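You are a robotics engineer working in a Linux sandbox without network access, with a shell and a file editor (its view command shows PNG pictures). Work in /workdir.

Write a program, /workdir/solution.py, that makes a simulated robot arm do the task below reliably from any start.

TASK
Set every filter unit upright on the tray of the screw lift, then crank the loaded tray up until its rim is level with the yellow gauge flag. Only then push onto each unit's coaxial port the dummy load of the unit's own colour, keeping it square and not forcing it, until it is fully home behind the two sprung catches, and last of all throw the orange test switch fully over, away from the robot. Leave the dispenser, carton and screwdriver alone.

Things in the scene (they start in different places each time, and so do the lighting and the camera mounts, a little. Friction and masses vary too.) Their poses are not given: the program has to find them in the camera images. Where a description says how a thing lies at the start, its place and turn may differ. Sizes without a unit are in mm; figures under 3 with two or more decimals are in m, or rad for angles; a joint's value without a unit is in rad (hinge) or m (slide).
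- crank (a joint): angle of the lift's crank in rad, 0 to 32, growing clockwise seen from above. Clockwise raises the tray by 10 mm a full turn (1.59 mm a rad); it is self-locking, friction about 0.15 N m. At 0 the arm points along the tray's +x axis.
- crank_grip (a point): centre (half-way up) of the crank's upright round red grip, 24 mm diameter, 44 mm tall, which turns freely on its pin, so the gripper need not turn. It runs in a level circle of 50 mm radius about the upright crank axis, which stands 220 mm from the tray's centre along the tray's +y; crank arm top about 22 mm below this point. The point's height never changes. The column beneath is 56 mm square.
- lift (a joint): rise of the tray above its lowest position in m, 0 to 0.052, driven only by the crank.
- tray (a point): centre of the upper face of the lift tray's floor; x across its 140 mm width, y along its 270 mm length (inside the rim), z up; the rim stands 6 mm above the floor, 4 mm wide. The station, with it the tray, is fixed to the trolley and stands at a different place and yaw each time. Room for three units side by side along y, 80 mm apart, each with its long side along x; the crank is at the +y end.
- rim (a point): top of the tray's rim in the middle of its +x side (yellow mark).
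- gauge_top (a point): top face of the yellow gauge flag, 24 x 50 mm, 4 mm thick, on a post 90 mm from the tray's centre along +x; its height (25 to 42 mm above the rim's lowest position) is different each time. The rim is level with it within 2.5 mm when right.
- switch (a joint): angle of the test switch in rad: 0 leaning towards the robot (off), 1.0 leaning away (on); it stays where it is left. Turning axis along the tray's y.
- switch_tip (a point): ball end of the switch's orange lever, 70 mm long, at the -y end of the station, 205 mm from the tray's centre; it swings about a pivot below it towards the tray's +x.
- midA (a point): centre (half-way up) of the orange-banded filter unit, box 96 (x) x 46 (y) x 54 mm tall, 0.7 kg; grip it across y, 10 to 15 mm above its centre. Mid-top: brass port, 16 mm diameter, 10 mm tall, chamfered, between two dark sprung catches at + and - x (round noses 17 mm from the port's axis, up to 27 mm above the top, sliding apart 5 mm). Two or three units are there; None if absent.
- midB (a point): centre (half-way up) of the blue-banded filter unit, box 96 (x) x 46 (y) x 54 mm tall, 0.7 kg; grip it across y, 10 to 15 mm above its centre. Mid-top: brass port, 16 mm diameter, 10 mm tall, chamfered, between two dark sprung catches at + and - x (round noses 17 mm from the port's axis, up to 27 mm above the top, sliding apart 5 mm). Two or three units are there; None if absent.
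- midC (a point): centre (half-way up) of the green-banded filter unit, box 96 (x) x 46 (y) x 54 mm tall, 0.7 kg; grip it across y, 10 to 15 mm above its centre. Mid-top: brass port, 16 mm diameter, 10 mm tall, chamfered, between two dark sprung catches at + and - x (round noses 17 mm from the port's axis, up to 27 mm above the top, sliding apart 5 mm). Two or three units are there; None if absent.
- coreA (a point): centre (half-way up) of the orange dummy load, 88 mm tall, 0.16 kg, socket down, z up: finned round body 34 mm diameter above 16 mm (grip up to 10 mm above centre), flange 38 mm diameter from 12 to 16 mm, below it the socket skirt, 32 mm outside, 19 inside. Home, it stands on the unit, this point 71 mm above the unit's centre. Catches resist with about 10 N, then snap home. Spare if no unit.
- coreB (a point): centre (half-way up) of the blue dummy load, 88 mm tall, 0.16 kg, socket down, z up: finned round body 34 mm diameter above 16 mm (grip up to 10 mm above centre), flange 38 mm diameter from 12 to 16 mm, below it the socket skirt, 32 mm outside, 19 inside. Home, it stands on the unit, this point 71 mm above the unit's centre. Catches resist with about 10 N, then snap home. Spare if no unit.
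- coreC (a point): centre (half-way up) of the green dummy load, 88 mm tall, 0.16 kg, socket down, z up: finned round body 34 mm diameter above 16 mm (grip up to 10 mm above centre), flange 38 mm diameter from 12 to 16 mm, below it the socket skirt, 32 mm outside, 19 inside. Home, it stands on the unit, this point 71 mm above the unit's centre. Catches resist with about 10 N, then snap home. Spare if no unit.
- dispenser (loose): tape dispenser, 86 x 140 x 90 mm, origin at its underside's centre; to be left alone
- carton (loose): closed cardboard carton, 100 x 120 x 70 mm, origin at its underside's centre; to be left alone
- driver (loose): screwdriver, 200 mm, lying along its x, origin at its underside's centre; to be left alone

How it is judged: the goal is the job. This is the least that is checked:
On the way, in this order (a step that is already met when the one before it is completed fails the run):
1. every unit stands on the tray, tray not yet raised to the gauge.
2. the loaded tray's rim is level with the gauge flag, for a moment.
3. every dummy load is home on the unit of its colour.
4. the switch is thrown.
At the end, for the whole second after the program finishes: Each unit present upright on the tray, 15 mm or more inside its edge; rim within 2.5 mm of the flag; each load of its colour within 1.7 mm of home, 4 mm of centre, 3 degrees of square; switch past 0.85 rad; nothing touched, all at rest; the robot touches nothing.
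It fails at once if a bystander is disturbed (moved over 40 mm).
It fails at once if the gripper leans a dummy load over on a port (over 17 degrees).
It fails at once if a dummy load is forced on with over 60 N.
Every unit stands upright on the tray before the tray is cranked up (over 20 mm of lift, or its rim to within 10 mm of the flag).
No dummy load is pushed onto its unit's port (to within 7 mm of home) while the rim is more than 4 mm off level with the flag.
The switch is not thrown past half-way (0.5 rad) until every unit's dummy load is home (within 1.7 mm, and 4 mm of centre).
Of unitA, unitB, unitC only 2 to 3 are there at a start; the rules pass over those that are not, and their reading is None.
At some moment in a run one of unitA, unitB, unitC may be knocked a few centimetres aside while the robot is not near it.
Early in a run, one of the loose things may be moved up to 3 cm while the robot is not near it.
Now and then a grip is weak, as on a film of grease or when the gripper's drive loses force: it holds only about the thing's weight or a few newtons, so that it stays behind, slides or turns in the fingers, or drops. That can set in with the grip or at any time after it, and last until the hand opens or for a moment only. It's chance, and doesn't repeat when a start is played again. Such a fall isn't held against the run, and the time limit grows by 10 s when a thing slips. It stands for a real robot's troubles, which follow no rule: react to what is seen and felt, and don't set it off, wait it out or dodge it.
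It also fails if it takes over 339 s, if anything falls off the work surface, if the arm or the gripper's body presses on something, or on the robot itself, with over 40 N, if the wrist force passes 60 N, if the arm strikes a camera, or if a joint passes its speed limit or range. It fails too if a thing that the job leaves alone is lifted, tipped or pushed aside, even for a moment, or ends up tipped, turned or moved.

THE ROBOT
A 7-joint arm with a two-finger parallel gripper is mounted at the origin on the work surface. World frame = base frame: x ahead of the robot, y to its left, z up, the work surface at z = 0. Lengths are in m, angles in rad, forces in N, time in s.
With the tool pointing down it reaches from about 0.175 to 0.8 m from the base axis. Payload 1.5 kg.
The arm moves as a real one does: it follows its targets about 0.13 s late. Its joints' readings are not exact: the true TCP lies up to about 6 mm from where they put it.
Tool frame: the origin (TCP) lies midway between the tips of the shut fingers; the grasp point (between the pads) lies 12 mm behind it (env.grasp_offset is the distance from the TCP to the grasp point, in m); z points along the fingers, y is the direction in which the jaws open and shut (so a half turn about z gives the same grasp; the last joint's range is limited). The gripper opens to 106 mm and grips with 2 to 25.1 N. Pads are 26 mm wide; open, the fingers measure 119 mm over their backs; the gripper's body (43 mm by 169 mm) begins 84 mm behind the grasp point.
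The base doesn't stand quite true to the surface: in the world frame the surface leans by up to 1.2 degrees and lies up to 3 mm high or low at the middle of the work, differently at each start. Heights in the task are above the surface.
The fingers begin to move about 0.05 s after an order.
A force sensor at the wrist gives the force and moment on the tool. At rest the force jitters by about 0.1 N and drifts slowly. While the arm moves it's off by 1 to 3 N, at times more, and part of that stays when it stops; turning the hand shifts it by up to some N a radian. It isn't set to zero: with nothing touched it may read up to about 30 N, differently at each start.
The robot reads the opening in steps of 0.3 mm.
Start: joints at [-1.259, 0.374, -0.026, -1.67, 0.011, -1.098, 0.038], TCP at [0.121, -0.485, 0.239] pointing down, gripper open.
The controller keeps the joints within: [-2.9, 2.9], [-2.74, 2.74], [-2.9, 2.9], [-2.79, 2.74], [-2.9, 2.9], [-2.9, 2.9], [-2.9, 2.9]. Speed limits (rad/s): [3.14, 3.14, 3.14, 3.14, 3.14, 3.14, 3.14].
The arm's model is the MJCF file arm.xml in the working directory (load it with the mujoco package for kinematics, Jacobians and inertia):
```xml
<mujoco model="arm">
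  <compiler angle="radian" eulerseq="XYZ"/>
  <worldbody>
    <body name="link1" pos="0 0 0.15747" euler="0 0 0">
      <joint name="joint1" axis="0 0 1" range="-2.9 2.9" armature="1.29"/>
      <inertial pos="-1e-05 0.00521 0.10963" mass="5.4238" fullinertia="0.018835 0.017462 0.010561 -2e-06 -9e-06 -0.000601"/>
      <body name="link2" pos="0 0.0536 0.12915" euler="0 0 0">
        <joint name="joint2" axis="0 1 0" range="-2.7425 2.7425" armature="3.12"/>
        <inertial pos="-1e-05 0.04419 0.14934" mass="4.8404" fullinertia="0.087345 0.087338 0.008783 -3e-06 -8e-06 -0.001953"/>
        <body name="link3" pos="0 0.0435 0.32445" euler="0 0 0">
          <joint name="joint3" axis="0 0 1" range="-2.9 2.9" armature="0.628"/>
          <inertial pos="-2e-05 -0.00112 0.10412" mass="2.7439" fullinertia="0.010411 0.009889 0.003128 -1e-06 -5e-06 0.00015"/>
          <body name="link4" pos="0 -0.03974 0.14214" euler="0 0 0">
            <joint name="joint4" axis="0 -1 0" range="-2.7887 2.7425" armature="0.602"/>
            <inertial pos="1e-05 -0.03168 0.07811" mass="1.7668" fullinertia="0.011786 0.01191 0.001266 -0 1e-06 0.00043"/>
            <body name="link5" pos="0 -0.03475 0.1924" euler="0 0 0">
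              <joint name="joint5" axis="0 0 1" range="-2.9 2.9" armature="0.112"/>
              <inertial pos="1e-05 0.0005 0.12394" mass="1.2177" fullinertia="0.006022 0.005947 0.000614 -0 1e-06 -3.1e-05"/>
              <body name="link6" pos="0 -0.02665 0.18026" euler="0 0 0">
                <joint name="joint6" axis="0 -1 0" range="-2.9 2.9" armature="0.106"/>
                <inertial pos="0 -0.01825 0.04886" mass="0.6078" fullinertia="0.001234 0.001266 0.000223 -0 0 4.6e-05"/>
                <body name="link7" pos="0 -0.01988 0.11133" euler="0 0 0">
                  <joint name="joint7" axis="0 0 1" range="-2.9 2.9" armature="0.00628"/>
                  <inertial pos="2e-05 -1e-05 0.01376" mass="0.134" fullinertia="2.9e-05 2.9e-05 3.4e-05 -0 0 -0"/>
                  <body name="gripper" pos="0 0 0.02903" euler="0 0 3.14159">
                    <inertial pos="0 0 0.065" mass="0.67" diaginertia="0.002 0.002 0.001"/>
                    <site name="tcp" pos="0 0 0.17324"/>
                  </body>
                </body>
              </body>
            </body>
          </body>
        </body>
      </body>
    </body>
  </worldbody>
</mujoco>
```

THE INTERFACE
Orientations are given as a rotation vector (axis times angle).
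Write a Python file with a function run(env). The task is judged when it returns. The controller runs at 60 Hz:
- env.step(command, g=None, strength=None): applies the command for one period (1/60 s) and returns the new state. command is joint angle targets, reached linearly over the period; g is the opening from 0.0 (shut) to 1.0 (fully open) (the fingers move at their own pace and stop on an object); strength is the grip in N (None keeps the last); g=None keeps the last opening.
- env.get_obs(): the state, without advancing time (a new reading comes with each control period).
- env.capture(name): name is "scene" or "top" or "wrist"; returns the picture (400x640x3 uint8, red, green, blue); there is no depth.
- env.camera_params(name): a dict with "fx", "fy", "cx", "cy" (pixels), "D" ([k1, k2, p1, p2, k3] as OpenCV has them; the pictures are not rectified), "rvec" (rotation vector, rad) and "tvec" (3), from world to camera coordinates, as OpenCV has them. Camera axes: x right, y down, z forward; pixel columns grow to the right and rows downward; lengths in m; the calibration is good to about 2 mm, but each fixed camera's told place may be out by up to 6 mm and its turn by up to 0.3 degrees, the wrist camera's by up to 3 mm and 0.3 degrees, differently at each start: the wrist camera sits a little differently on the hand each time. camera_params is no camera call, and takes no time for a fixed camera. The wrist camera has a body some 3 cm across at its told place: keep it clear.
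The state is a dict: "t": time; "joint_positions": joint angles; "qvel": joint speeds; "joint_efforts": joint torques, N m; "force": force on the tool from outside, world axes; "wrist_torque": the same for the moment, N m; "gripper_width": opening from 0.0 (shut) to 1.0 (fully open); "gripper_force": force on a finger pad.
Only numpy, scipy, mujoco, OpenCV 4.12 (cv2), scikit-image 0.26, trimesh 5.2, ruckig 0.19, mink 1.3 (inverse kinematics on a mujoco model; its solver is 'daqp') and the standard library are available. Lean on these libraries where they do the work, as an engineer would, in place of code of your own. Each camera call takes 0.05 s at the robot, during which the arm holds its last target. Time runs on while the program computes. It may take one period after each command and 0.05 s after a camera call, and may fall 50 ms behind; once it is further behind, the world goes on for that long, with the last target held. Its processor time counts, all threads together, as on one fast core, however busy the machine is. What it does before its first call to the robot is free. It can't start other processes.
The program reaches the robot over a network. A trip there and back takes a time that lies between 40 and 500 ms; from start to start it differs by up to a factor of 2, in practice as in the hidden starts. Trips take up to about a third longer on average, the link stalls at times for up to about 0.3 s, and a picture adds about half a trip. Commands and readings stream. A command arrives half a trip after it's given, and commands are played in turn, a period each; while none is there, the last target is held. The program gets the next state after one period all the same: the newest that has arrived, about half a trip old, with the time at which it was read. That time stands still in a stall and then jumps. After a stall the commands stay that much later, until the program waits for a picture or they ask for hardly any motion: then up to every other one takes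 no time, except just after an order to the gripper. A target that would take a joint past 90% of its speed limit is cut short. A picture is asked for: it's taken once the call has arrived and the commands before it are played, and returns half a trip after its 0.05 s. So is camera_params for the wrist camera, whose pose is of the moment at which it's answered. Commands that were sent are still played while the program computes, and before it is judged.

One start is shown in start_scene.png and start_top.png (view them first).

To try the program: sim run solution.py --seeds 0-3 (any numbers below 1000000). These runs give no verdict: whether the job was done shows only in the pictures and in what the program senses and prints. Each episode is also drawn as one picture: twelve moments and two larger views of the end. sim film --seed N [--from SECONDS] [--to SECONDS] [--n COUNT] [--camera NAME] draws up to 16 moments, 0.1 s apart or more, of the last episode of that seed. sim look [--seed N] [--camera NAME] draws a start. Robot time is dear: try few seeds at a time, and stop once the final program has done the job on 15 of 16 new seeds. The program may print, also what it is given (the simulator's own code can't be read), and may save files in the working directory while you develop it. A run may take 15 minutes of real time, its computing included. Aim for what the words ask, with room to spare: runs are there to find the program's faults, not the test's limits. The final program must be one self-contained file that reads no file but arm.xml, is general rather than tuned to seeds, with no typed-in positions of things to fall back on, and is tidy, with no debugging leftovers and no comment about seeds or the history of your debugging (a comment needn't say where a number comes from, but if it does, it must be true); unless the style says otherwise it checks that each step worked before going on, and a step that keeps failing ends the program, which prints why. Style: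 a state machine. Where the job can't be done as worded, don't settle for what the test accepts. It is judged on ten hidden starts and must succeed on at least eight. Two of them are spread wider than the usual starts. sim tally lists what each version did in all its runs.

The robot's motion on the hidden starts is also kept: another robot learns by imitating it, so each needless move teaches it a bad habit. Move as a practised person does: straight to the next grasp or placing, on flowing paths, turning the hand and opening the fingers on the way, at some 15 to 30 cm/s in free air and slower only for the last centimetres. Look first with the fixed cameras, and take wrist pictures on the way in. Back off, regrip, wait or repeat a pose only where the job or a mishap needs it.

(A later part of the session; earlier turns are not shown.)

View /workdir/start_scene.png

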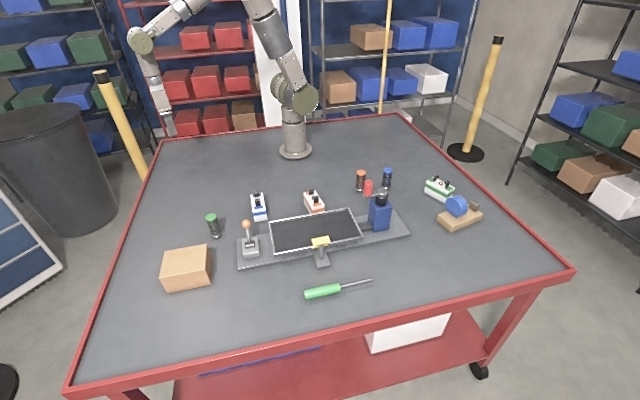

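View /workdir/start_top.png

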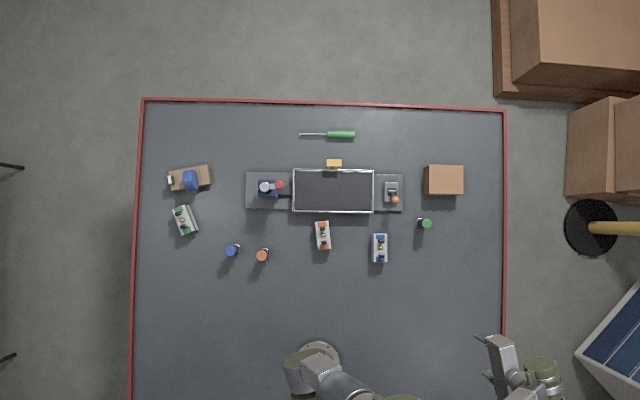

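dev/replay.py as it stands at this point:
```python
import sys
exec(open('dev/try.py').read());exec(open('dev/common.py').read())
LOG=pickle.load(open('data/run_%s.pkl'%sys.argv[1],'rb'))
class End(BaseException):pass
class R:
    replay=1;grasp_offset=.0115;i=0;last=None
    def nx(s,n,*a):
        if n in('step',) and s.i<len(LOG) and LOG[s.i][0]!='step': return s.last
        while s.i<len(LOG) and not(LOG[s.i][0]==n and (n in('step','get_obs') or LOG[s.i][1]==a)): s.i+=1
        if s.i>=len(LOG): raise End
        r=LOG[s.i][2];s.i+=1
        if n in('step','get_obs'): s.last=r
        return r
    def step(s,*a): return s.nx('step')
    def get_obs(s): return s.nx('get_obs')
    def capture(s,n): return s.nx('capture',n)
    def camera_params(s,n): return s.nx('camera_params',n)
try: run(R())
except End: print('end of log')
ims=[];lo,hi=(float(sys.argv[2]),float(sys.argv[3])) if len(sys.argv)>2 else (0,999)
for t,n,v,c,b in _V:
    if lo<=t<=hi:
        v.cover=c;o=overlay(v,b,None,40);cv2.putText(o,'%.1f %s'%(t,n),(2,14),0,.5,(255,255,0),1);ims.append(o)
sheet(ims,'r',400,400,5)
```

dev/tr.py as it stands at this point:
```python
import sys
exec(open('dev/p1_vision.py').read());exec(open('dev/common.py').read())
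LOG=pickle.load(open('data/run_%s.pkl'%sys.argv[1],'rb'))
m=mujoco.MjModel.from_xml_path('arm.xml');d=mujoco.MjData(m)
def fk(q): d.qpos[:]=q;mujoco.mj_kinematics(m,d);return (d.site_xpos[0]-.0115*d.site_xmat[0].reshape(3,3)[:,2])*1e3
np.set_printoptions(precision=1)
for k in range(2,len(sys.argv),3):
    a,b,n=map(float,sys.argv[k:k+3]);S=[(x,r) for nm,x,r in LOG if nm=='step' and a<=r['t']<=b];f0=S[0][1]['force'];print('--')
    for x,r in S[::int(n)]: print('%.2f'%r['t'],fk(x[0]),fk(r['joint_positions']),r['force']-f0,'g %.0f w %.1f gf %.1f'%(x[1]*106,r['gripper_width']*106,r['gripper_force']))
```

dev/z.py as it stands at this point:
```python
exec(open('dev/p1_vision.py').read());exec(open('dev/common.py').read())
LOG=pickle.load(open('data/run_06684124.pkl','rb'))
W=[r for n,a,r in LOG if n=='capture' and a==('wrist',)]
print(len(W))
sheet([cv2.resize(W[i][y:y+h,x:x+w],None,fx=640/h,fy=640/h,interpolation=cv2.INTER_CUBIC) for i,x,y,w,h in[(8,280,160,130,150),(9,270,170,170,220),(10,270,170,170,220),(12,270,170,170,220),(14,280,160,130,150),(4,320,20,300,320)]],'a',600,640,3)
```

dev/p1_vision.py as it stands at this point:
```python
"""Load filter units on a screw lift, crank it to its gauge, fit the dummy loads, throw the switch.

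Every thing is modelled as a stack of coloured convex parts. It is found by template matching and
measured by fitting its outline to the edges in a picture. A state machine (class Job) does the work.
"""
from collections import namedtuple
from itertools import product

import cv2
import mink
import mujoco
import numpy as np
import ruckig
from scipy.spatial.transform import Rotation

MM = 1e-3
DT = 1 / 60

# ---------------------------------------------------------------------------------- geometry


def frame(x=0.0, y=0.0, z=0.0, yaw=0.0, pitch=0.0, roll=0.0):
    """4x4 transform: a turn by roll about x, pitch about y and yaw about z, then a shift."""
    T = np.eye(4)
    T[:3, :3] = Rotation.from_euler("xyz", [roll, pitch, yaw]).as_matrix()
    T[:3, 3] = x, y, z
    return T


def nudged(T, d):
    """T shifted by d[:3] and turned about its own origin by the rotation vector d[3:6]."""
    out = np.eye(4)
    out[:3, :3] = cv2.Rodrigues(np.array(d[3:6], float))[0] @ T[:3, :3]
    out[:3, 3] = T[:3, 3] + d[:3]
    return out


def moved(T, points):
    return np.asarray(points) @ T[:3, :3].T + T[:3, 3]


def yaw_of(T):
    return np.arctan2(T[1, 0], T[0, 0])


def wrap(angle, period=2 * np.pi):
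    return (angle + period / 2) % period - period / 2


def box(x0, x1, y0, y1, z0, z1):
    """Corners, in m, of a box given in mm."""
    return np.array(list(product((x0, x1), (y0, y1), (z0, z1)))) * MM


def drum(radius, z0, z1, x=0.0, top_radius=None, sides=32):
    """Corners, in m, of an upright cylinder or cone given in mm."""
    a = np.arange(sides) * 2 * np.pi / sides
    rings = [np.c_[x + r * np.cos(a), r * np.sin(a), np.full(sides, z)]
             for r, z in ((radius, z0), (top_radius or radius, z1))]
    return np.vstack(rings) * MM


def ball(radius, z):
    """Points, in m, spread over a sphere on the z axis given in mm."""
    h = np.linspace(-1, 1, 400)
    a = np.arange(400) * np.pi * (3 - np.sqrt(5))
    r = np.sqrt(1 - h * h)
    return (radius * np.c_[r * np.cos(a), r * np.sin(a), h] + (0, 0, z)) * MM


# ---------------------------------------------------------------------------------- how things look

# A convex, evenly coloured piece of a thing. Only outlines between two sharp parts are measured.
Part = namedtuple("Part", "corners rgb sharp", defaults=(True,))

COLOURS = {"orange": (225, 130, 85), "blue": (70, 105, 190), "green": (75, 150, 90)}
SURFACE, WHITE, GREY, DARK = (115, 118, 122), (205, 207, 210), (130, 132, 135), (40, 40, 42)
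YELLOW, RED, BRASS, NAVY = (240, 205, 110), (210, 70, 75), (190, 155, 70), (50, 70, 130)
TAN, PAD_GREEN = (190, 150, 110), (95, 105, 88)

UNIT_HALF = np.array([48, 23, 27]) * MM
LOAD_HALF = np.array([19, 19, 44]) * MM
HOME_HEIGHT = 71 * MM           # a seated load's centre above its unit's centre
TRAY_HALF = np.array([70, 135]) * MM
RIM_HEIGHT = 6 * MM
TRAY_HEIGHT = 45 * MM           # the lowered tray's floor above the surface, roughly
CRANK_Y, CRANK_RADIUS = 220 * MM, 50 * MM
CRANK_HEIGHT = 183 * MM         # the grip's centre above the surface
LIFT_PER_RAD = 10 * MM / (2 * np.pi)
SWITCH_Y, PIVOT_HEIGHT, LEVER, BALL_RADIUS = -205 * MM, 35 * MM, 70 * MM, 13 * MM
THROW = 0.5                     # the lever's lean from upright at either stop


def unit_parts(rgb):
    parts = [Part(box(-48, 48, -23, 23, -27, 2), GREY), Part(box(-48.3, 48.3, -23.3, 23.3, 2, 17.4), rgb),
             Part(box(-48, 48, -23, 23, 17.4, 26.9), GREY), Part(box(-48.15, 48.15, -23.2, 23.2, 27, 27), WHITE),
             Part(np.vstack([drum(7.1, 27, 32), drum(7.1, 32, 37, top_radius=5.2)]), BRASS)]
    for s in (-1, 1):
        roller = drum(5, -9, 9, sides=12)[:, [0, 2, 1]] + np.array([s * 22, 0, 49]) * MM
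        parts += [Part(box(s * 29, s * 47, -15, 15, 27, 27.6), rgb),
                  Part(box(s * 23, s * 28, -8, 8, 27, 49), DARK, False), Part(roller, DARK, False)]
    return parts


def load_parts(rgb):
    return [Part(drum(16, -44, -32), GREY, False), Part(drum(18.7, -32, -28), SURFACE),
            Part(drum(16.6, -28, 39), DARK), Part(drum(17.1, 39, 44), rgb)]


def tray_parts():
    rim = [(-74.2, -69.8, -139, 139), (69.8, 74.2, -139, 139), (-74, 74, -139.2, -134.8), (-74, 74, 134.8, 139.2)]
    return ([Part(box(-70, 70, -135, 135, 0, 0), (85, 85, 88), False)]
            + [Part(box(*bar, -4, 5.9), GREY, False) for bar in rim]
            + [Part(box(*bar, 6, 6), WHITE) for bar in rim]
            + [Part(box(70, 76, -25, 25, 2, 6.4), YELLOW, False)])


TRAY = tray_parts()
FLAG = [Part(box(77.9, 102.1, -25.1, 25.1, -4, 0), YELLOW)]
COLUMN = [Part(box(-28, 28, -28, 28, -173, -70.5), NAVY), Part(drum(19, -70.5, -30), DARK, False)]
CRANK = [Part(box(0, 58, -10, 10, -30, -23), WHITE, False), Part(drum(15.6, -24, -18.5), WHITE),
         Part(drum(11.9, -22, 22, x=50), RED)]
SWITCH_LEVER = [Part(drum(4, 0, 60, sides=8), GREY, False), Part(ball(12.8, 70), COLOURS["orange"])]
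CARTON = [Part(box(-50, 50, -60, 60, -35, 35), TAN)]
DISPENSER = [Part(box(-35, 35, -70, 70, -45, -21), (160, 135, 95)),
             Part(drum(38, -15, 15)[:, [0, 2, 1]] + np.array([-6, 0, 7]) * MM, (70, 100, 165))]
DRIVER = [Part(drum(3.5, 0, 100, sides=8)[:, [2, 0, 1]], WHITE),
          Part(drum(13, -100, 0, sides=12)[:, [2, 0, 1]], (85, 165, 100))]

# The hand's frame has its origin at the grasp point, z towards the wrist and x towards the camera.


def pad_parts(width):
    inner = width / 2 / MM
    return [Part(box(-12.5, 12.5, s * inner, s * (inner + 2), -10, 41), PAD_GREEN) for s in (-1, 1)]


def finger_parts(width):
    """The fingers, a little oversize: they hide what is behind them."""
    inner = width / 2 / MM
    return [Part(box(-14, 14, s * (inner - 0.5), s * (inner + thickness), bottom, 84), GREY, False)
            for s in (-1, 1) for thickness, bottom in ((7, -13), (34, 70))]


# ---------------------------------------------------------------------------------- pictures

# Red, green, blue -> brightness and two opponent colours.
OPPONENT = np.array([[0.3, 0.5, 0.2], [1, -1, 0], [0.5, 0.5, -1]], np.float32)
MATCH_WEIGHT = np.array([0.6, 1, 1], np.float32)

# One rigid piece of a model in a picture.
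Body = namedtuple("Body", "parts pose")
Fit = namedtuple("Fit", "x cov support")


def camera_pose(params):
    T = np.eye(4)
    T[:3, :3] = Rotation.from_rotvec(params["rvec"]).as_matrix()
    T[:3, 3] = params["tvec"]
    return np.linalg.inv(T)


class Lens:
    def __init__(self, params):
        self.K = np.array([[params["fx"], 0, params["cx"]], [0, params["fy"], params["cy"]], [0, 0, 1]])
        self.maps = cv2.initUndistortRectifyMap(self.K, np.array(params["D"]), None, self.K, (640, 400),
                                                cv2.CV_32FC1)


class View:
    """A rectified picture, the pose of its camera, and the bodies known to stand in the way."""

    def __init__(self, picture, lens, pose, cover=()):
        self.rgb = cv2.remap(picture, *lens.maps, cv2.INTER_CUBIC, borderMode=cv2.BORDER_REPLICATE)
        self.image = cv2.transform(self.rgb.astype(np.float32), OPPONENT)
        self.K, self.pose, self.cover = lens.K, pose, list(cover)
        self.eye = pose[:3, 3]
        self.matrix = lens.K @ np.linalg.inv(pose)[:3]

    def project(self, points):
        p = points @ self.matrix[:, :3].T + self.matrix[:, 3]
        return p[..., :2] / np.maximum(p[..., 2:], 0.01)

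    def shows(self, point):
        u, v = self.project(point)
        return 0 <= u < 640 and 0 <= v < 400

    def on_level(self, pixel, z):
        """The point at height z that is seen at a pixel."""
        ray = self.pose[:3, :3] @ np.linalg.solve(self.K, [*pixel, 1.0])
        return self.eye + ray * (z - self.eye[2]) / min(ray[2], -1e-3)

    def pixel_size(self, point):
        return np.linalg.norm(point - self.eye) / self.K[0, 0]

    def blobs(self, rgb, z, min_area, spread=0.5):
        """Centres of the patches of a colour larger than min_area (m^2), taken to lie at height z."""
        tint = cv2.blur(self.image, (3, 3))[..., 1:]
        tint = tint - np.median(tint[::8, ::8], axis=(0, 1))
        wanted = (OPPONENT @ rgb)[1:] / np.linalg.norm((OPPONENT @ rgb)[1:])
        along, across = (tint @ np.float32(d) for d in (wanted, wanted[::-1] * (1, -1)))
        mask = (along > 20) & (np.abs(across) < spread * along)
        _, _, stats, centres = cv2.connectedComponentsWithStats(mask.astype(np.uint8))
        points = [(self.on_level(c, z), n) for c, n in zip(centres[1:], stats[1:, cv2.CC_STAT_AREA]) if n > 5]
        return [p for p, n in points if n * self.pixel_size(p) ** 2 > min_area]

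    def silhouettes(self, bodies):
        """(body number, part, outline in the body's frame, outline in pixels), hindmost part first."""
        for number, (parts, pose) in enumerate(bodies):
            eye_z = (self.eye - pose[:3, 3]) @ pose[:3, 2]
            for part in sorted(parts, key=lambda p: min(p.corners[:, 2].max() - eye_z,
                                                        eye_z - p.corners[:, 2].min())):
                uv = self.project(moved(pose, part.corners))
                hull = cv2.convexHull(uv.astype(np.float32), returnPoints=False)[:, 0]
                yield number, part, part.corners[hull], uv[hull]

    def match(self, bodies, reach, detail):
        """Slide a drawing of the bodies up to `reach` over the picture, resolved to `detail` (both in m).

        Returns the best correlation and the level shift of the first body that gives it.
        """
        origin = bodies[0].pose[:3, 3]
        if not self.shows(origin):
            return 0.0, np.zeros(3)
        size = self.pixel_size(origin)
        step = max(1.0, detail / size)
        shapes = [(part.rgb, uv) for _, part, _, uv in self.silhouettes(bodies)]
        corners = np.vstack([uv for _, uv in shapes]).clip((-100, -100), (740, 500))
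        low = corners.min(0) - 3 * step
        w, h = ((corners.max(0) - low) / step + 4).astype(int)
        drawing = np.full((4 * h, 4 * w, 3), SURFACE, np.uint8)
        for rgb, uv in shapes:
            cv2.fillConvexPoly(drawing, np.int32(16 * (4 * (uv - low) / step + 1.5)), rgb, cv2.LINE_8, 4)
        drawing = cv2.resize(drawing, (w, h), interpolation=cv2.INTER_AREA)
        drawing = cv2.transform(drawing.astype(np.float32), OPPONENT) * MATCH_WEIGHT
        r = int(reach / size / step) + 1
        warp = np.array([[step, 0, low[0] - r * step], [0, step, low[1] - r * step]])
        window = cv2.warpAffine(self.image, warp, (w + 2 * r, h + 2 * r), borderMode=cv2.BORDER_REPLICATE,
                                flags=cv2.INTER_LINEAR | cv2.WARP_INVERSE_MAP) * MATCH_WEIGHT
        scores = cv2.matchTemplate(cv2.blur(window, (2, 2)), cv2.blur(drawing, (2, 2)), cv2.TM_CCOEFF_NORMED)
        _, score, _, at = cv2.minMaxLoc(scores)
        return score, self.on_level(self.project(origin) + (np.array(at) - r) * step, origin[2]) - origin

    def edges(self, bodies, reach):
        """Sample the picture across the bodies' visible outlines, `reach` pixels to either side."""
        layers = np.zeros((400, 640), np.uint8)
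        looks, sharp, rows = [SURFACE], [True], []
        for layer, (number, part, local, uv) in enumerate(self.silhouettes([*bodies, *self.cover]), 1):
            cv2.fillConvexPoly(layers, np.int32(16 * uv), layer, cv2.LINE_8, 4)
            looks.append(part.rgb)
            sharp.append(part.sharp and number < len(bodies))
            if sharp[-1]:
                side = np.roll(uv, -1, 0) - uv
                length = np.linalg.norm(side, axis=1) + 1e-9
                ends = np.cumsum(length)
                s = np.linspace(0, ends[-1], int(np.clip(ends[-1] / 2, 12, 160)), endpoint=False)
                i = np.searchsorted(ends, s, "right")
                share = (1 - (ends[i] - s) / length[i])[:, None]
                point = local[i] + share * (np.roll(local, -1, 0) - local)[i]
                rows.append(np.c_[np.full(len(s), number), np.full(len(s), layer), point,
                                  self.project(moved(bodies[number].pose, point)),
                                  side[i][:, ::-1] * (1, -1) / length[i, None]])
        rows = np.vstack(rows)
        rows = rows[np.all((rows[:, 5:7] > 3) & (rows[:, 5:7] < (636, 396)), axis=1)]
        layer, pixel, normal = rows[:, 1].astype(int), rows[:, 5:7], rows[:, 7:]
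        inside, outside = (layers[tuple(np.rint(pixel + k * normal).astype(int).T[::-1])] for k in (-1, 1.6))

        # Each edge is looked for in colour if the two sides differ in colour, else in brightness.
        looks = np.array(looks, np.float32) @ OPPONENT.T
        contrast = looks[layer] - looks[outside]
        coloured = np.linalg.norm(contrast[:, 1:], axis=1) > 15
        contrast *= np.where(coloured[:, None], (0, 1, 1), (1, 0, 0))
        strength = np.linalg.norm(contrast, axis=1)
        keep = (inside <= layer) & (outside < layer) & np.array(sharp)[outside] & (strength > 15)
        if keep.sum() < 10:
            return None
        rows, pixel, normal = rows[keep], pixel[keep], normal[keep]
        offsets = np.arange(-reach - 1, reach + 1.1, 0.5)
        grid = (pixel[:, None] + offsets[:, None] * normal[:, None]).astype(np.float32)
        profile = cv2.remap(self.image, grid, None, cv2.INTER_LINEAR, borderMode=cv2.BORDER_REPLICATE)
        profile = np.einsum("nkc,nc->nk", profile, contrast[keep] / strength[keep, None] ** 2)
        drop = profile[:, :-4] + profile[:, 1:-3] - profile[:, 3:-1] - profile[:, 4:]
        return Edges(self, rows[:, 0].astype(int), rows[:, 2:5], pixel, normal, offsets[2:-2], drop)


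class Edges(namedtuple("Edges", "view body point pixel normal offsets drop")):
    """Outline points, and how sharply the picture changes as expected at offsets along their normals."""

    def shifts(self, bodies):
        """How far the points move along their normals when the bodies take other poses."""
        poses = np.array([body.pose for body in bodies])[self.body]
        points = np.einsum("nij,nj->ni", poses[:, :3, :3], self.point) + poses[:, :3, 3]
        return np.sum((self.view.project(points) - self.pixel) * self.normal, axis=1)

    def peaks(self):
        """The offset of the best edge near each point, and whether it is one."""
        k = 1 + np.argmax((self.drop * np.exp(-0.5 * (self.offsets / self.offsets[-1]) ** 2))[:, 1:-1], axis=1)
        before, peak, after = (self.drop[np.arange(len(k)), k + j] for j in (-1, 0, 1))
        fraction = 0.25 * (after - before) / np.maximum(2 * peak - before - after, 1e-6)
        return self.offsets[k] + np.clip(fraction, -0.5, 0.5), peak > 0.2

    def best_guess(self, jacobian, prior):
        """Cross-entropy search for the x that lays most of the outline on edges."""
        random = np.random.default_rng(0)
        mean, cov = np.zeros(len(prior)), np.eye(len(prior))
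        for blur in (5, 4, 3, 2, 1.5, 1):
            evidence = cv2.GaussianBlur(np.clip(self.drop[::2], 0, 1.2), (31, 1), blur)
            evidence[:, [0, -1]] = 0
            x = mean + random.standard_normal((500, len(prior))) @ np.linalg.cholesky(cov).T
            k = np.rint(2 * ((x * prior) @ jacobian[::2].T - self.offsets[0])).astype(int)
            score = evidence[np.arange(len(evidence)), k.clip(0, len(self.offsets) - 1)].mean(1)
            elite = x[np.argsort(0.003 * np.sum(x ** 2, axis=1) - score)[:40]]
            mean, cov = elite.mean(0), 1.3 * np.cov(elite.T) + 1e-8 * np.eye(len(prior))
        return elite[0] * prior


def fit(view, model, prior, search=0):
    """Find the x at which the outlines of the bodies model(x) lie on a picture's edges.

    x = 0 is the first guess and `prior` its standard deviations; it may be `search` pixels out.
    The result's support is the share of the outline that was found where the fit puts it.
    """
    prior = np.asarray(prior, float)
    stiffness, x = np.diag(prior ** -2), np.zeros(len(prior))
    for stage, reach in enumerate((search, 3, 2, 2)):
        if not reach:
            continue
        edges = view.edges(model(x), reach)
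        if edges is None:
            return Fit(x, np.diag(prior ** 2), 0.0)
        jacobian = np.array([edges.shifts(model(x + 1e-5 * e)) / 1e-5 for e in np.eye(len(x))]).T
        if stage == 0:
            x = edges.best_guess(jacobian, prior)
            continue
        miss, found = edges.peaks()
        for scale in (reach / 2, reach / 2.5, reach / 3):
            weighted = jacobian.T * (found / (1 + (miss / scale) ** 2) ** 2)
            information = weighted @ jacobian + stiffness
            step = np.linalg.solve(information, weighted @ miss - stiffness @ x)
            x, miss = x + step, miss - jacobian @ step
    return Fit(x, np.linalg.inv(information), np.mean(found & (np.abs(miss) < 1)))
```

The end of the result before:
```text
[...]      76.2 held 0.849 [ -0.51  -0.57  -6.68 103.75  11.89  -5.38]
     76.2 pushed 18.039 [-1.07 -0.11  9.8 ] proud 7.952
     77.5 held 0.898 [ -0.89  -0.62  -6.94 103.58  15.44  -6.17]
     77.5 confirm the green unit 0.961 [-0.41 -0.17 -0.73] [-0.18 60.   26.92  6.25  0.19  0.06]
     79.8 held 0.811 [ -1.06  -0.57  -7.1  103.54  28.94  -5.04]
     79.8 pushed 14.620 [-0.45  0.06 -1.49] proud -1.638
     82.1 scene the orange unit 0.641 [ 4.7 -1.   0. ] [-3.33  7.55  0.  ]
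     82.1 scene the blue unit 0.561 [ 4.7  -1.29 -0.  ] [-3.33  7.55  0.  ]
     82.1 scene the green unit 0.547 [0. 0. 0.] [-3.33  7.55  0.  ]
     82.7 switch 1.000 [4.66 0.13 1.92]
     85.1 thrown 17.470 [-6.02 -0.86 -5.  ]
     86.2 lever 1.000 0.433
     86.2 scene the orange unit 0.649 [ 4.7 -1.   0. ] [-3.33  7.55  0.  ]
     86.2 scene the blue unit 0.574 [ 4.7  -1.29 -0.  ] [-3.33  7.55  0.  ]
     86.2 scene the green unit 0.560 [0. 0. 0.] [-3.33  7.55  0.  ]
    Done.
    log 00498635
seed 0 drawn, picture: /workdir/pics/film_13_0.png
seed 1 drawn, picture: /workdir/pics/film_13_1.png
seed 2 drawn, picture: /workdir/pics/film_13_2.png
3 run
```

```bash
cd /workdir; sed -i "s/r\['force'\]-f0,/r['force']-f0,100*(r['wrist_torque']-S[0][1]['wrist_torque']),/" dev/tr.py; python dev/tr.py 06684124 39.8 41 3;  python dev/tr.py 00498635 41.3 42.5 3 44.6 46 3 52.9 54.3 3 83.5 85.3 5; python dev/replay.py 06684124 38 48 >/dev/null
```

View /workdir/pics/r.png

```text
--
39.80 [643.2  86.6 211.1] [642.6  86.2 223.8] [0. 0. 0.] [0. 0. 0.] g 0 w 33.5 gf 25.0
39.85 [643.2  86.6 208.3] [643.9  86.6 221.6] [1.6 0.1 0.9] [ 3.2 -6.5 -0.1] g 0 w 33.5 gf 25.0
39.90 [643.2  86.7 206.7] [644.1  86.7 218.8] [1.8 0.5 1.1] [ 1.9 -2.4  0.2] g 0 w 33.5 gf 25.0
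39.95 [643.2  86.7 205.5] [643.8  86.6 215.3] [1.1 0.5 0.4] [ 0.9 -1.9 -0.5] g 0 w 33.5 gf 25.0
40.00 [643.2  86.7 204.3] [643.4  86.5 211.7] [ 1.1  0.9 -0. ] [-0.3 -1.5 -1.1] g 0 w 33.5 gf 25.0
40.05 [643.2  86.7 203.1] [643.   86.5 208.9] [0.3 1.1 0.3] [ 1.6  4.  -0. ] g 0 w 33.5 gf 25.0
40.10 [643.2  86.7 201.8] [642.8  86.6 207. ] [0.  0.2 0.4] [0.2 7.6 0.2] g 0 w 33.5 gf 25.0
40.15 [643.2  86.7 200.6] [642.9  86.6 205.8] [0.  0.6 0.5] [ 3.9 14.7  0.2] g 0 w 33.5 gf 25.0
40.20 [643.2  86.8 199.4] [642.9  86.5 204.7] [0.3 0.6 1.3] [ 3.1 17.2 -0.6] g 0 w 33.5 gf 25.0
40.25 [643.2  86.8 198.1] [642.9  86.5 203.4] [-0.3  0.3  1.9] [ 4.1 18.9  0.2] g 0 w 33.5 gf 25.0
40.30 [643.2  86.8 196.9] [643.3  86.5 203.1] [-0.9  0.9  4.7] [ 5.3 33.   0.6] g 0 w 33.5 gf 25.0
40.35 [643.2  86.8 195.7] [643.7  86.4 202.9] [-1.2  0.4  7.4] [ 8.2 39.4  0.1] g 0 w 33.5 gf 25.0
40.40 [643.2  86.8 194.4] [644.3  86.3 202.6] [-1.7  0.8 10.6] [12.2 42.7 -0.6] g 0 w 33.5 gf 25.0
40.45 [643.2  86.9 193.2] [644.8  86.3 202.4] [-2.2  0.9 12.7] [12.5 48.8  0.3] g 0 w 33.5 gf 25.0
40.50 [643.2  86.9 192. ] [645.2  86.3 202.1] [-2.4  0.7 15.2] [13.2 53.4 -0.4] g 0 w 33.5 gf 25.0
40.55 [643.2  86.9 190.8] [645.7  86.2 201.9] [-2.7  0.9 17.5] [15.7 56.   0.6] g 0 w 33.5 gf 25.0
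40.60 [643.2  86.9 189.5] [646.2  86.1 201.7] [-3.4  1.3 19.2] [15.9 60.6 -0.6] g 0 w 33.5 gf 25.0
40.65 [643.2  86.7 201.7] [646.   86.1 200.9] [-3.7  0.4 18.7] [12.8 71.5  0.4] g 0 w 33.5 gf 25.0
40.70 [643.2  86.7 201.7] [644.8  86.2 199.1] [-5.2  0.3 19.2] [ 21.1 104.    1.3] g 0 w 33.5 gf 25.0
40.75 [643.2  86.7 201.7] [643.4  86.5 197.7] [-4.7  0.5 14.5] [12.6 86.1  1.7] g 0 w 33.5 gf 25.0
--
41.30 [598.1 -30.  191.6] [599.  -30.3 204.3] [0. 0. 0.] [0. 0. 0.] g 0 w 33.5 gf 24.9
41.35 [598.1 -30.  190.4] [598.6 -30.2 200.6] [ 0.3  0.3 -0.5] [-0.2  2.   1.4] g 0 w 33.5 gf 24.9
41.40 [598.1 -30.  189.2] [598.1 -30.2 197.2] [-0.7  0.7  1.2] [ 2.5 13.5  1. ] g 0 w 33.5 gf 24.9
41.45 [598.1 -30.  187.9] [596.9 -30.1 194.5] [-1.7  0.2 -0.7] [ 2.5 31.7  1.9] g 0 w 33.5 gf 24.9
41.50 [598.2 -30.  186.7] [596.9 -30.1 192.7] [-1.5  0.4  0.3] [ 4.5 41.3  1.6] g 0 w 33.5 gf 24.9
41.55 [598.2 -30.  185.5] [597.  -30.1 191.5] [-1.4 -0.7  0.8] [ 4.7 46.3  1.4] g 0 w 33.5 gf 24.9
41.60 [598.2 -29.9 184.2] [597.2 -30.1 190.3] [-1.9  0.5  0.8] [ 3.5 49.3  2.4] g 0 w 33.5 gf 24.9
41.65 [598.2 -29.9 183. ] [597.3 -30.2 189.1] [-2.2  0.3  0.6] [ 4.7 51.   1.8] g 0 w 33.5 gf 24.9
41.70 [598.2 -29.9 181.8] [597.5 -30.2 187.9] [-2.6  0.5  2.8] [ 6.7 50.4  2.2] g 0 w 33.5 gf 24.9
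41.75 [598.2 -29.9 180.5] [598.3 -30.3 187.6] [-3.   1.   4.6] [10.7 54.2  2. ] g 0 w 33.5 gf 24.9
41.80 [598.2 -29.9 179.3] [598.8 -30.3 187.3] [-3.7  0.8  6.9] [13.6 59.3  3.2] g 0 w 33.5 gf 24.9
41.85 [598.2 -29.9 178.1] [599.4 -30.4 186.9] [-4.   0.9 10.5] [18.9 60.2  2.9] g 0 w 33.5 gf 24.9
41.90 [598.3 -29.9 176.8] [600.  -30.5 186.6] [-4.4  1.1 12.7] [21.  63.3  3.1] g 0 w 33.5 gf 24.9
41.95 [598.3 -29.9 175.6] [600.5 -30.6 186.3] [-4.8  1.5 15.4] [24.9 65.6  4.3] g 0 w 33.5 gf 24.9
42.00 [598.3 -29.9 174.4] [600.8 -30.6 185.9] [-5.8  1.5 17.8] [28.  78.3  4.2] g 0 w 33.5 gf 24.9
42.05 [598.2 -30.  185.9] [599.5 -30.6 184.3] [-5.9  1.   9.8] [ 15.  112.1   2.4] g 0 w 33.5 gf 24.9
42.10 [598.2 -30.  185.9] [596.9 -30.3 179.1] [-5.8  1.1  1.2] [ 2.6 88.2  0.9] g 0 w 33.5 gf 24.9
42.15 [598.2 -30.  185.9] [596.1 -30.  174.9] [-2.8  0.2 -1.8] [ 3.9 55.   1.4] g 0 w 33.5 gf 24.9
42.43 [598.2 -30.  186. ] [596.9 -29.8 185.1] [-3.2  0.6 -0.1] [ 8.9 80.9  2.2] g 0 w 33.5 gf 24.9
42.48 [598.2 -30.  186.8] [597.1 -29.8 185.3] [-3.5  0.4 -0. ] [ 5.9 81.1  1.9] g 0 w 33.5 gf 24.9
--
44.60 [596.7 -29.7 188.6] [597.  -29.9 198. ] [0. 0. 0.] [0. 0. 0.] g 0 w 33.5 gf 24.9
44.65 [596.7 -29.7 187.4] [596.5 -29.8 194.8] [-1.2 -0.3  0.3] [ 2.8 14.7  1.5] g 0 w 33.5 gf 24.9
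44.70 [596.7 -29.7 186.1] [596.  -29.7 192.5] [-0.8 -0.   0.1] [ 1.9 17.5  1.4] g 0 w 33.5 gf 24.9
44.75 [596.8 -29.7 184.9] [596.1 -29.8 191. ] [-1.1  0.1  1. ] [ 5.3 24.2  1.5] g 0 w 33.5 gf 24.9
44.80 [596.8 -29.7 183.7] [596.1 -29.8 189.8] [-1.3  0.   1. ] [ 4.8 29.8  1.7] g 0 w 33.5 gf 24.9
44.85 [596.8 -29.7 182.4] [596.1 -29.9 188.6] [-1.9 -0.1  1.3] [ 4.1 33.8 -0.4] g 0 w 33.5 gf 24.9
44.90 [596.8 -29.7 181.2] [596.2 -29.9 187.5] [-2.9 -0.2  4. ] [ 8.  35.6  2.2] g 0 w 33.5 gf 24.9
44.95 [596.8 -29.7 180. ] [597.1 -30.  187.3] [-2.5 -0.3  5.6] [13.  39.2  2.3] g 0 w 33.5 gf 24.9
45.00 [596.8 -29.7 178.7] [597.6 -30.1 186.9] [-3.2 -0.1  8.5] [15.8 42.1  2.7] g 0 w 33.5 gf 24.9
45.05 [596.9 -29.7 177.5] [598.2 -30.2 186.6] [-3.6  0.6 11.9] [22.1 43.7  3.5] g 0 w 33.5 gf 24.9
45.10 [596.9 -29.6 176.3] [598.7 -30.2 186.3] [-3.8  0.8 13.3] [21.5 48.   3.1] g 0 w 33.5 gf 24.9
45.15 [596.9 -29.6 175.1] [598.8 -30.3 185.5] [-3.8  0.3 10.9] [16.8 61.2  3.3] g 0 w 33.5 gf 24.9
45.20 [596.9 -29.6 173.8] [596.5 -30.1 182.1] [-5.3 -0.2  3.8] [ 7.7 74.8  2. ] g 0 w 33.5 gf 24.9
45.25 [596.9 -29.6 172.6] [596.1 -30.  178.2] [-2.8 -0.4  1.3] [ 1.3 38.2  1.8] g 0 w 33.5 gf 24.9
45.30 [597.  -29.6 171.5] [595.5 -29.9 176.3] [-2.7  0.2 -0.1] [ 4.4 50.8  2.4] g 0 w 33.5 gf 24.9
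45.35 [597.  -29.6 171. ] [595.6 -29.7 175. ] [-2.5  0.2 -0.1] [ 4.2 45.7  1.1] g 0 w 33.5 gf 24.9
45.40 [597.  -29.6 171. ] [596.1 -29.8 174.3] [-3.3  0.5  3.8] [18.9 67.6  1.9] g 0 w 33.5 gf 24.9
45.45 [597.  -29.6 171. ] [596.2 -29.8 174.2] [-4.   0.6  5.7] [20.3 84.2  1.8] g 0 w 33.5 gf 24.9
45.50 [597.  -29.6 171. ] [596.6 -29.8 174. ] [-5.1  0.7  8.8] [ 28.1 103.5   3.8] g 0 w 33.5 gf 24.9
45.55 [596.9 -29.6 174. ] [596.9 -29.8 173.9] [-5.   0.8 10.9] [ 33.  111.6   4.5] g 0 w 33.5 gf 25.0
45.60 [596.9 -29.6 174. ] [597.  -29.8 173.9] [-5.5  0.7 11.4] [ 32.1 114.7   4.8] g 0 w 33.5 gf 25.0
45.65 [596.9 -29.6 174. ] [597.  -29.8 173.9] [-5.6  1.1 12.1] [ 36.4 117.7   5.4] g 0 w 33.5 gf 25.0
--
52.91 [604.7  41.3 189.3] [603.6  41.  195.3] [0. 0. 0.] [0. 0. 0.] g 0 w 33.5 gf 25.0
52.96 [604.7  41.3 188. ] [603.8  41.  194.1] [-0.3  0.4 -0.1] [-0.4  1.4 -1.6] g 0 w 33.5 gf 25.0
53.01 [604.7  41.3 186.8] [603.9  40.9 192.8] [-0.1 -0.2 -0.2] [-1.6  4.4  0.7] g 0 w 33.5 gf 25.0
53.06 [604.7  41.3 185.6] [604.   40.9 191.6] [-0.5 -0.1 -0.2] [-0.2  4.3  0.2] g 0 w 33.5 gf 25.0
53.11 [604.7  41.3 184.3] [604.7  40.8 191.1] [-0.3 -0.3  3.5] [ 1.2  4.9 -0.4] g 0 w 33.5 gf 25.0
53.16 [604.7  41.3 183.1] [605.2  40.7 190.8] [-1.5  0.5  5.9] [ 6.6 12.1  0.6] g 0 w 33.5 gf 25.0
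53.21 [604.8  41.3 181.9] [605.8  40.7 190.4] [-2.1  0.7  8.7] [ 8.4 12.8  0.1] g 0 w 33.5 gf 25.0
53.26 [604.8  41.3 180.6] [606.4  40.6 190.1] [-2.6  0.9 11.4] [13.8 17.2  1.8] g 0 w 33.5 gf 25.0
53.31 [604.8  41.3 179.4] [606.7  40.5 189.7] [-3.3  0.7 13.5] [15.4 22.8  1.5] g 0 w 33.5 gf 25.0
53.36 [604.8  41.4 178.2] [606.7  40.5 188.8] [-3.2  0.3 11.1] [13.8 33.9  1.4] g 0 w 33.5 gf 25.0
53.41 [604.8  41.4 177. ] [604.3  40.6 185. ] [-2.5  0.9  1.8] [ 2.3 48.   0.1] g 0 w 33.5 gf 25.0
53.46 [604.9  41.4 176.3] [603.7  40.8 180.9] [-0.9  0.2 -1.6] [-0.1 18.9  0.8] g 0 w 33.5 gf 25.0
53.51 [604.9  41.4 176.2] [603.   40.7 178.9] [-1.6 -0.1 -2.2] [ 0.1 14.9  0.6] g 0 w 33.5 gf 25.0
53.56 [604.9  41.4 176.2] [603.9  40.7 178.3] [-1.  -0.1  0.1] [-3.4 25.3 -0.3] g 0 w 33.5 gf 25.0
53.61 [604.9  41.4 176.2] [603.9  40.7 177.8] [-2.9  0.7  1.8] [ 2.5 35.7 -0.3] g 0 w 33.5 gf 25.0
53.66 [604.9  41.4 176.2] [604.1  40.7 177.7] [-3.2  0.2  4.2] [-5.9 55.7  0.4] g 0 w 33.5 gf 25.0
53.71 [604.9  41.4 176.2] [604.2  40.7 177.6] [-3.3  0.3  5.7] [-2.7 68.6  0.7] g 0 w 33.5 gf 25.0
53.76 [604.9  41.4 176.2] [604.3  40.7 177.6] [-3.8  0.   6.5] [-6.8 76.6  0.2] g 0 w 33.5 gf 25.0
53.81 [604.9  41.4 176.2] [604.3  40.7 177.6] [-4.   0.2  6.7] [-7.4 75.   1. ] g 0 w 33.5 gf 25.0
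53.86 [604.8  41.4 177.6] [604.3  40.7 177.6] [-4.3 -0.   6.8] [-8.9 78.2  1.1] g 0 w 33.5 gf 25.0
53.91 [604.8  41.4 177.6] [604.3  40.7 177.6] [-4.   0.   6.6] [-6.5 78.6  0.7] g 0 w 33.5 gf 25.0
53.96 [604.8  41.4 177.6] [604.3  40.7 177.6] [-4.2  0.2  7. ] [-7.9 78.8  1.6] g 0 w 33.5 gf 25.0
54.24 [604.8  41.4 177.6] [604.3  40.7 177.6] [-3.4 -0.1  6.2] [-6.1 63.1  0.5] g 44 w 33.5 gf 25.0
--
83.50 [ 544.2 -144.1  102.9] [ 527.3 -142.4   94.3] [0. 0. 0.] [0. 0. 0.] g 0 w 0.3 gf 0.0
83.58 [ 552.  -144.9  105.6] [ 531.8 -143.1   96.6] [-0.7 -0.2  0.7] [ 0.2 -1.8 -0.3] g 0 w 0.3 gf 0.0
83.67 [ 559.9 -145.7  107.3] [ 537.3 -143.7  100.1] [-1.9  0.2  0.6] [-0.6 22.  -0.2] g 0 w 0.3 gf 0.6
83.75 [ 568.1 -146.5  108.1] [ 544.1 -144.5  103.4] [-2.7  0.4  2.4] [ 4.1 34.   0.5] g 0 w 0.3 gf 0.9
83.83 [ 576.2 -147.4  107.9] [ 552.6 -145.3  106. ] [-1.7 -0.3  1.3] [ 0.5 24.   0.7] g 0 w 0.3 gf 0.7
83.92 [ 584.3 -148.2  106.8] [ 560.6 -146.1  107.5] [-1.3 -0.8  1.4] [ 1.8 21.4  0.1] g 0 w 0.3 gf 0.6
84.00 [ 592.1 -149.   104.8] [ 568.8 -146.8  108.2] [-0.9 -1.2  1.6] [ 0.4 18.1  0.3] g 0 w 0.3 gf 0.6
84.08 [ 597.6 -149.5  102.7] [ 576.9 -147.6  107.8] [-1.6  0.3  1.9] [ 1.6 16.2 -0.4] g 0 w 0.3 gf 0.5
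84.17 [ 599.7 -149.7  101.7] [ 585.  -148.3  106.5] [-0.9  0.2  1.4] [ 1.3 13.5  0.1] g 0 w 0.3 gf 0.5
84.25 [ 601.5 -149.9  100.7] [ 592.3 -149.   104.3] [-0.5 -0.2  0.8] [ 0.2 10.5  0.7] g 0 w 0.3 gf 0.4
84.33 [ 603.3 -150.1   99.7] [ 596.8 -149.2  102.2] [-0.5 -0.2  0.6] [0.6 8.6 1.2] g 0 w 0.3 gf 0.4
84.42 [ 605.  -150.2   98.7] [ 597.2 -149.4  101.1] [-4.3  0.4  3. ] [15.7 76.3  0.4] g 0 w 0.3 gf 2.2
84.50 [ 606.8 -150.4   97.7] [ 597.3 -149.6  100.2] [-7.1  0.9  5.5] [ 28.1 137.9   1.5] g 0 w 0.3 gf 3.8
84.58 [ 608.6 -150.6   96.7] [ 597.3 -149.9   99.3] [-9.4  1.4  7.2] [ 31.8 179.5   2. ] g 0 w 0.3 gf 5.0
84.67 [ 610.1 -150.7   95.8] [ 597.3 -150.1   98.2] [-11.4   1.3   8.8] [ 36.6 219.7   1.4] g 0 w 0.3 gf 6.2
84.75 [ 610.3 -150.7   95.7] [ 597.2 -150.4   97.1] [-14.    1.4   9.6] [ 43.  262.2   3.5] g 0 w 0.3 gf 7.4
84.83 [ 610.3 -150.7   95.7] [ 597.2 -150.7   96.1] [-16.2   2.3  11.2] [ 48.  301.    2.9] g 0 w 0.3 gf 8.5
84.92 [ 610.3 -150.7   95.7] [ 597.2 -150.9   95.2] [-17.3   2.1  12.4] [ 50.4 321.4   3.4] g 0 w 0.3 gf 9.1
85.00 [ 610.3 -150.7   95.7] [ 597.1 -150.9   95. ] [-17.5   2.2  12.7] [ 51.2 329.9   4.3] g 0 w 0.3 gf 9.3
85.08 [ 597.2 -149.5   95.5] [ 597.2 -150.9   95. ] [-17.5   2.3  12.9] [ 54.4 332.1   5.2] g 0 w 0.3 gf 9.4
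85.17 [ 596.8 -149.4   95.5] [ 597.1 -150.9   95. ] [-17.6   2.2  12.6] [ 53.9 332.2   4.4] g 0 w 0.3 gf 9.4
85.25 [ 593.5 -149.    95.7] [ 597.1 -151.    94.9] [-16.    3.   14.1] [ 63.7 323.1   4.8] g 0 w 0.3 gf 9.4
```

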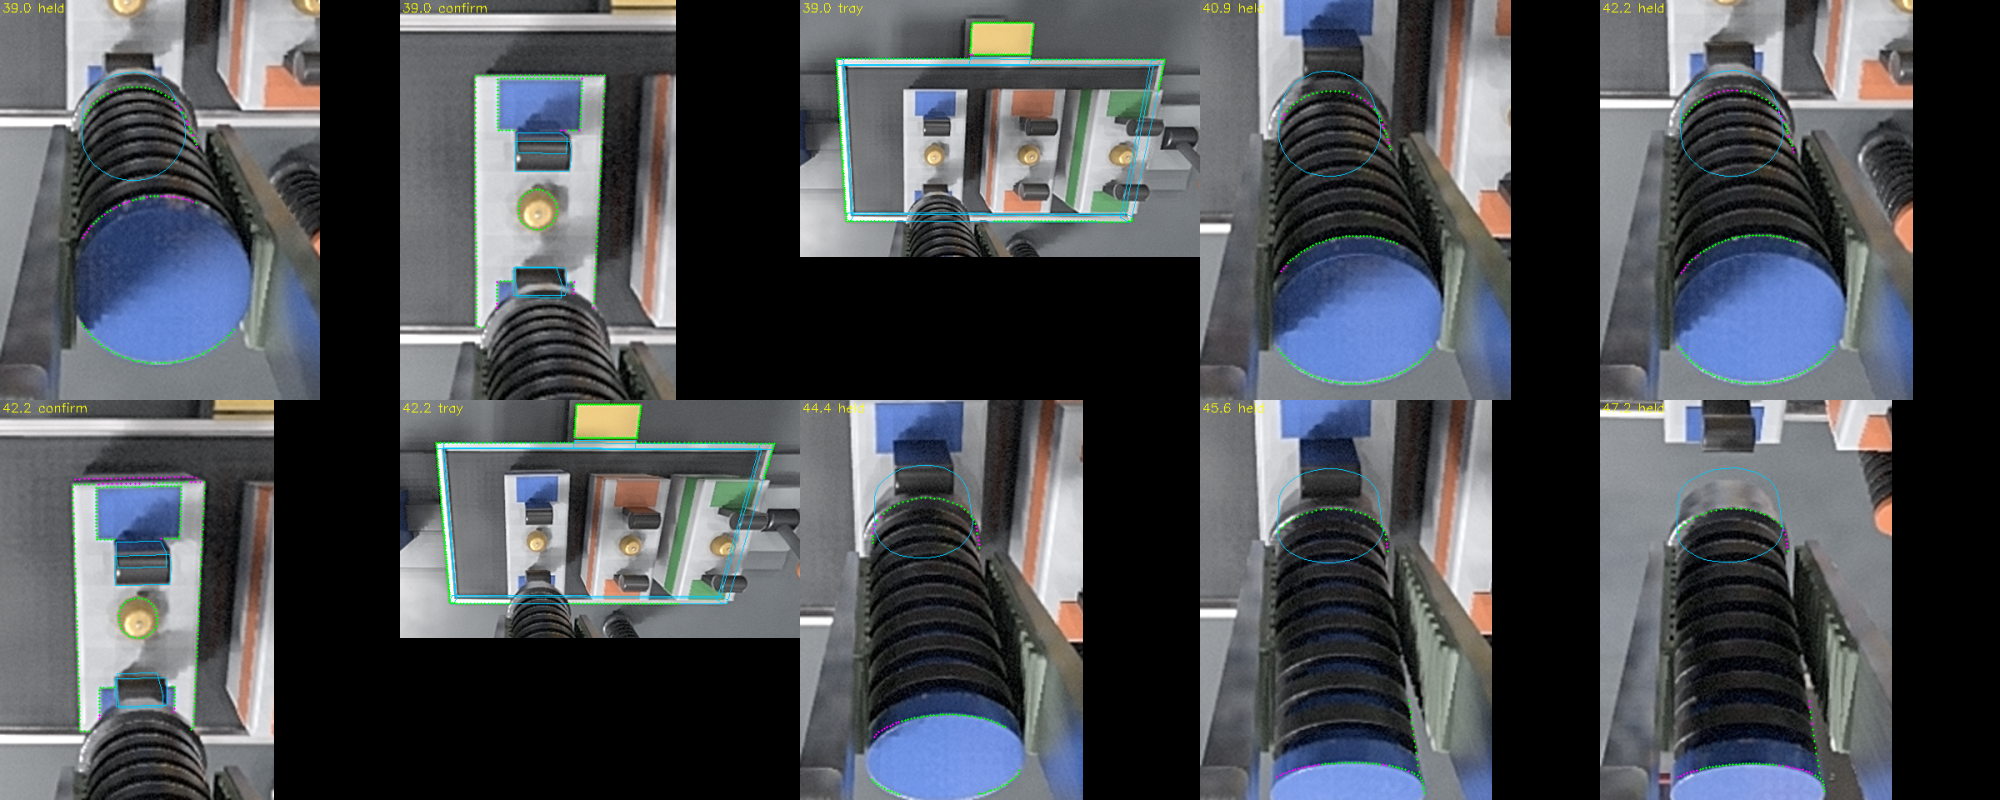

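```bash
cd /workdir; cat > dev/z.py <<'E'
exec(open('dev/p1_vision.py').read());exec(open('dev/common.py').read())
LOG=pickle.load(open('data/run_00498635.pkl','rb'))
m=mujoco.MjModel.from_xml_path('arm.xml');d=mujoco.MjData(m)
def fk(q): d.qpos[:]=q;mujoco.mj_kinematics(m,d);return (d.site_xpos[0])*1e3
for i,(n,a,r) in enumerate(LOG):
    if n=='capture' and a==('wrist',) and LOG[i-1][0]=='step':
        c=fk(LOG[i-1][1][0]);o=LOG[i+1][2];print('%.2f %.2f'%(LOG[i-1][2]['t'],o['t']),fk(LOG[i-1][2]['joint_positions'])-c,fk(o['joint_positions'])-c,(fk(o['joint_positions']+.01*o['qvel'])-fk(o['joint_positions']))*100)
E
python dev/z.py | head -14
for w in 0.6 0.2; do sed "s/MATCH_WEIGHT = np.array(\[0.6/MATCH_WEIGHT = np.array([$w/" -i dev/try.py; for k in 01966361 00498635; do python dev/replay.py $k | grep scene | head -6; done; done
```

```text
3.45 3.68 [-1.97  2.71 -1.72] [-0.48  0.22 -0.31] [-0.6  -0.56  0.56]
7.60 7.83 [-4.04 -1.23  1.53] [-0.09 -1.18  1.25] [ 0.82  8.5  -2.17]
11.22 11.46 [1.19 0.77 4.29] [0.81 0.06 1.18] [-1.59  1.9  -4.75]
15.43 15.66 [-1.49 -0.54  1.05] [ 0.23 -0.2   0.57] [-4.59 -1.13 -3.02]
19.23 19.46 [-0.74 -1.68  2.26] [ 0.86 -0.81  0.98] [-1.91  0.85 -2.77]
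23.07 23.30 [-0.51  1.05  1.86] [0.09 0.85 0.6 ] [-0.66  1.79 -0.8 ]
26.58 26.82 [-0.31 -0.41  1.18] [-0.17  0.11  0.34] [ 1.    2.09 -2.21]
36.23 36.51 [12.19  3.27 13.95] [ 2.55 -0.05  2.59] [-10.67  -3.37 -15.06]
40.12 40.35 [-4.09  1.45 -1.61] [-0.88  1.1  -0.09] [ 3.5  -4.24  0.39]
42.15 42.38 [ -2.09  -0.01 -11.06] [-1.29  0.24 -1.32] [ 1.11 -1.65 17.81]
43.37 43.60 [2.42 0.11 0.85] [ 0.3   0.12 -0.07] [-1.53  0.02  1.11]
45.67 45.90 [ 0.09 -0.21 -0.09] [-0.04 -0.2  -0.01] [ 0.6  -1.55  2.02]
48.02 48.26 [3.26 0.68 4.99] [ 1.11 -0.24  1.29] [-4.5   2.27 -6.33]
51.52 51.76 [-3.56 -1.37 -1.42] [-0.78 -0.63 -0.06] [ 3.2 -2.6 -0.8]
 18.2 scene the orange unit 0.317 [ 4.44 -1.33 -0.  ] [ 0.77  2.96 -0.  ]
 18.2 scene the blue unit 0.529 [ 4.29 -0.96 -0.  ] [ 0.77  2.96 -0.  ]
 21.1 scene the orange unit 0.320 [ 0.  0. -0.] [ 0.77  2.96 -0.  ]
 21.1 scene the blue unit 0.528 [ 4.29 -0.96 -0.  ] [ 0.77  2.96 -0.  ]
 24.1 scene the orange unit 0.321 [0. 0. 0.] [ 0.77  2.96 -0.  ]
 24.1 scene the blue unit 0.528 [ 4.29 -0.96 -0.  ] [ 0.77  2.96 -0.  ]
 26.2 scene the orange unit 0.629 [ 4.67 -1.   -0.  ] [-3.26  7.64 -0.  ]
 26.2 scene the blue unit 0.488 [ 4.68 -1.29 -0.  ] [-3.26  7.64 -0.  ]
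 26.2 scene the green unit 0.493 [-0.  0. -0.] [-3.26  7.64 -0.  ]
 82.1 scene the orange unit 0.641 [ 4.7 -1.   0. ] [-3.33  7.55  0.  ]
 82.1 scene the blue unit 0.561 [ 4.7  -1.29 -0.  ] [-3.33  7.55  0.  ]
 82.1 scene the green unit 0.547 [0. 0. 0.] [-3.33  7.55  0.  ]
 18.2 scene the orange unit 0.485 [ 0. -0.  0.] [0.77 2.96 0.  ]
 18.2 scene the blue unit 0.623 [ 4.29 -0.96 -0.  ] [0.77 2.96 0.  ]
 19.8 scene the orange unit 0.487 [ 0. -0.  0.] [0.77 2.96 0.  ]
 19.8 scene the blue unit 0.623 [ 4.29 -0.96 -0.  ] [0.77 2.96 0.  ]
 22.8 scene the orange unit 0.486 [ 0. -0.  0.] [0.77 2.96 0.  ]
 22.8 scene the blue unit 0.624 [ 4.29 -0.96 -0.  ] [0.77 2.96 0.  ]
 26.2 scene the orange unit 0.738 [ 4.67 -1.    0.  ] [-3.26  7.64 -0.  ]
 26.2 scene the blue unit 0.531 [ 0.  0. -0.] [-3.26  7.64 -0.  ]
 26.2 scene the green unit 0.482 [0. 0. 0.] [-3.26  7.64 -0.  ]
 82.1 scene the orange unit 0.799 [0. 0. 0.] [1.35 6.21 0.  ]
 82.1 scene the blue unit 0.680 [0. 0. 0.] [1.35 6.21 0.  ]
 82.1 scene the green unit 0.668 [-4.72  1.6   0.  ] [1.35 6.21 0.  ]
```

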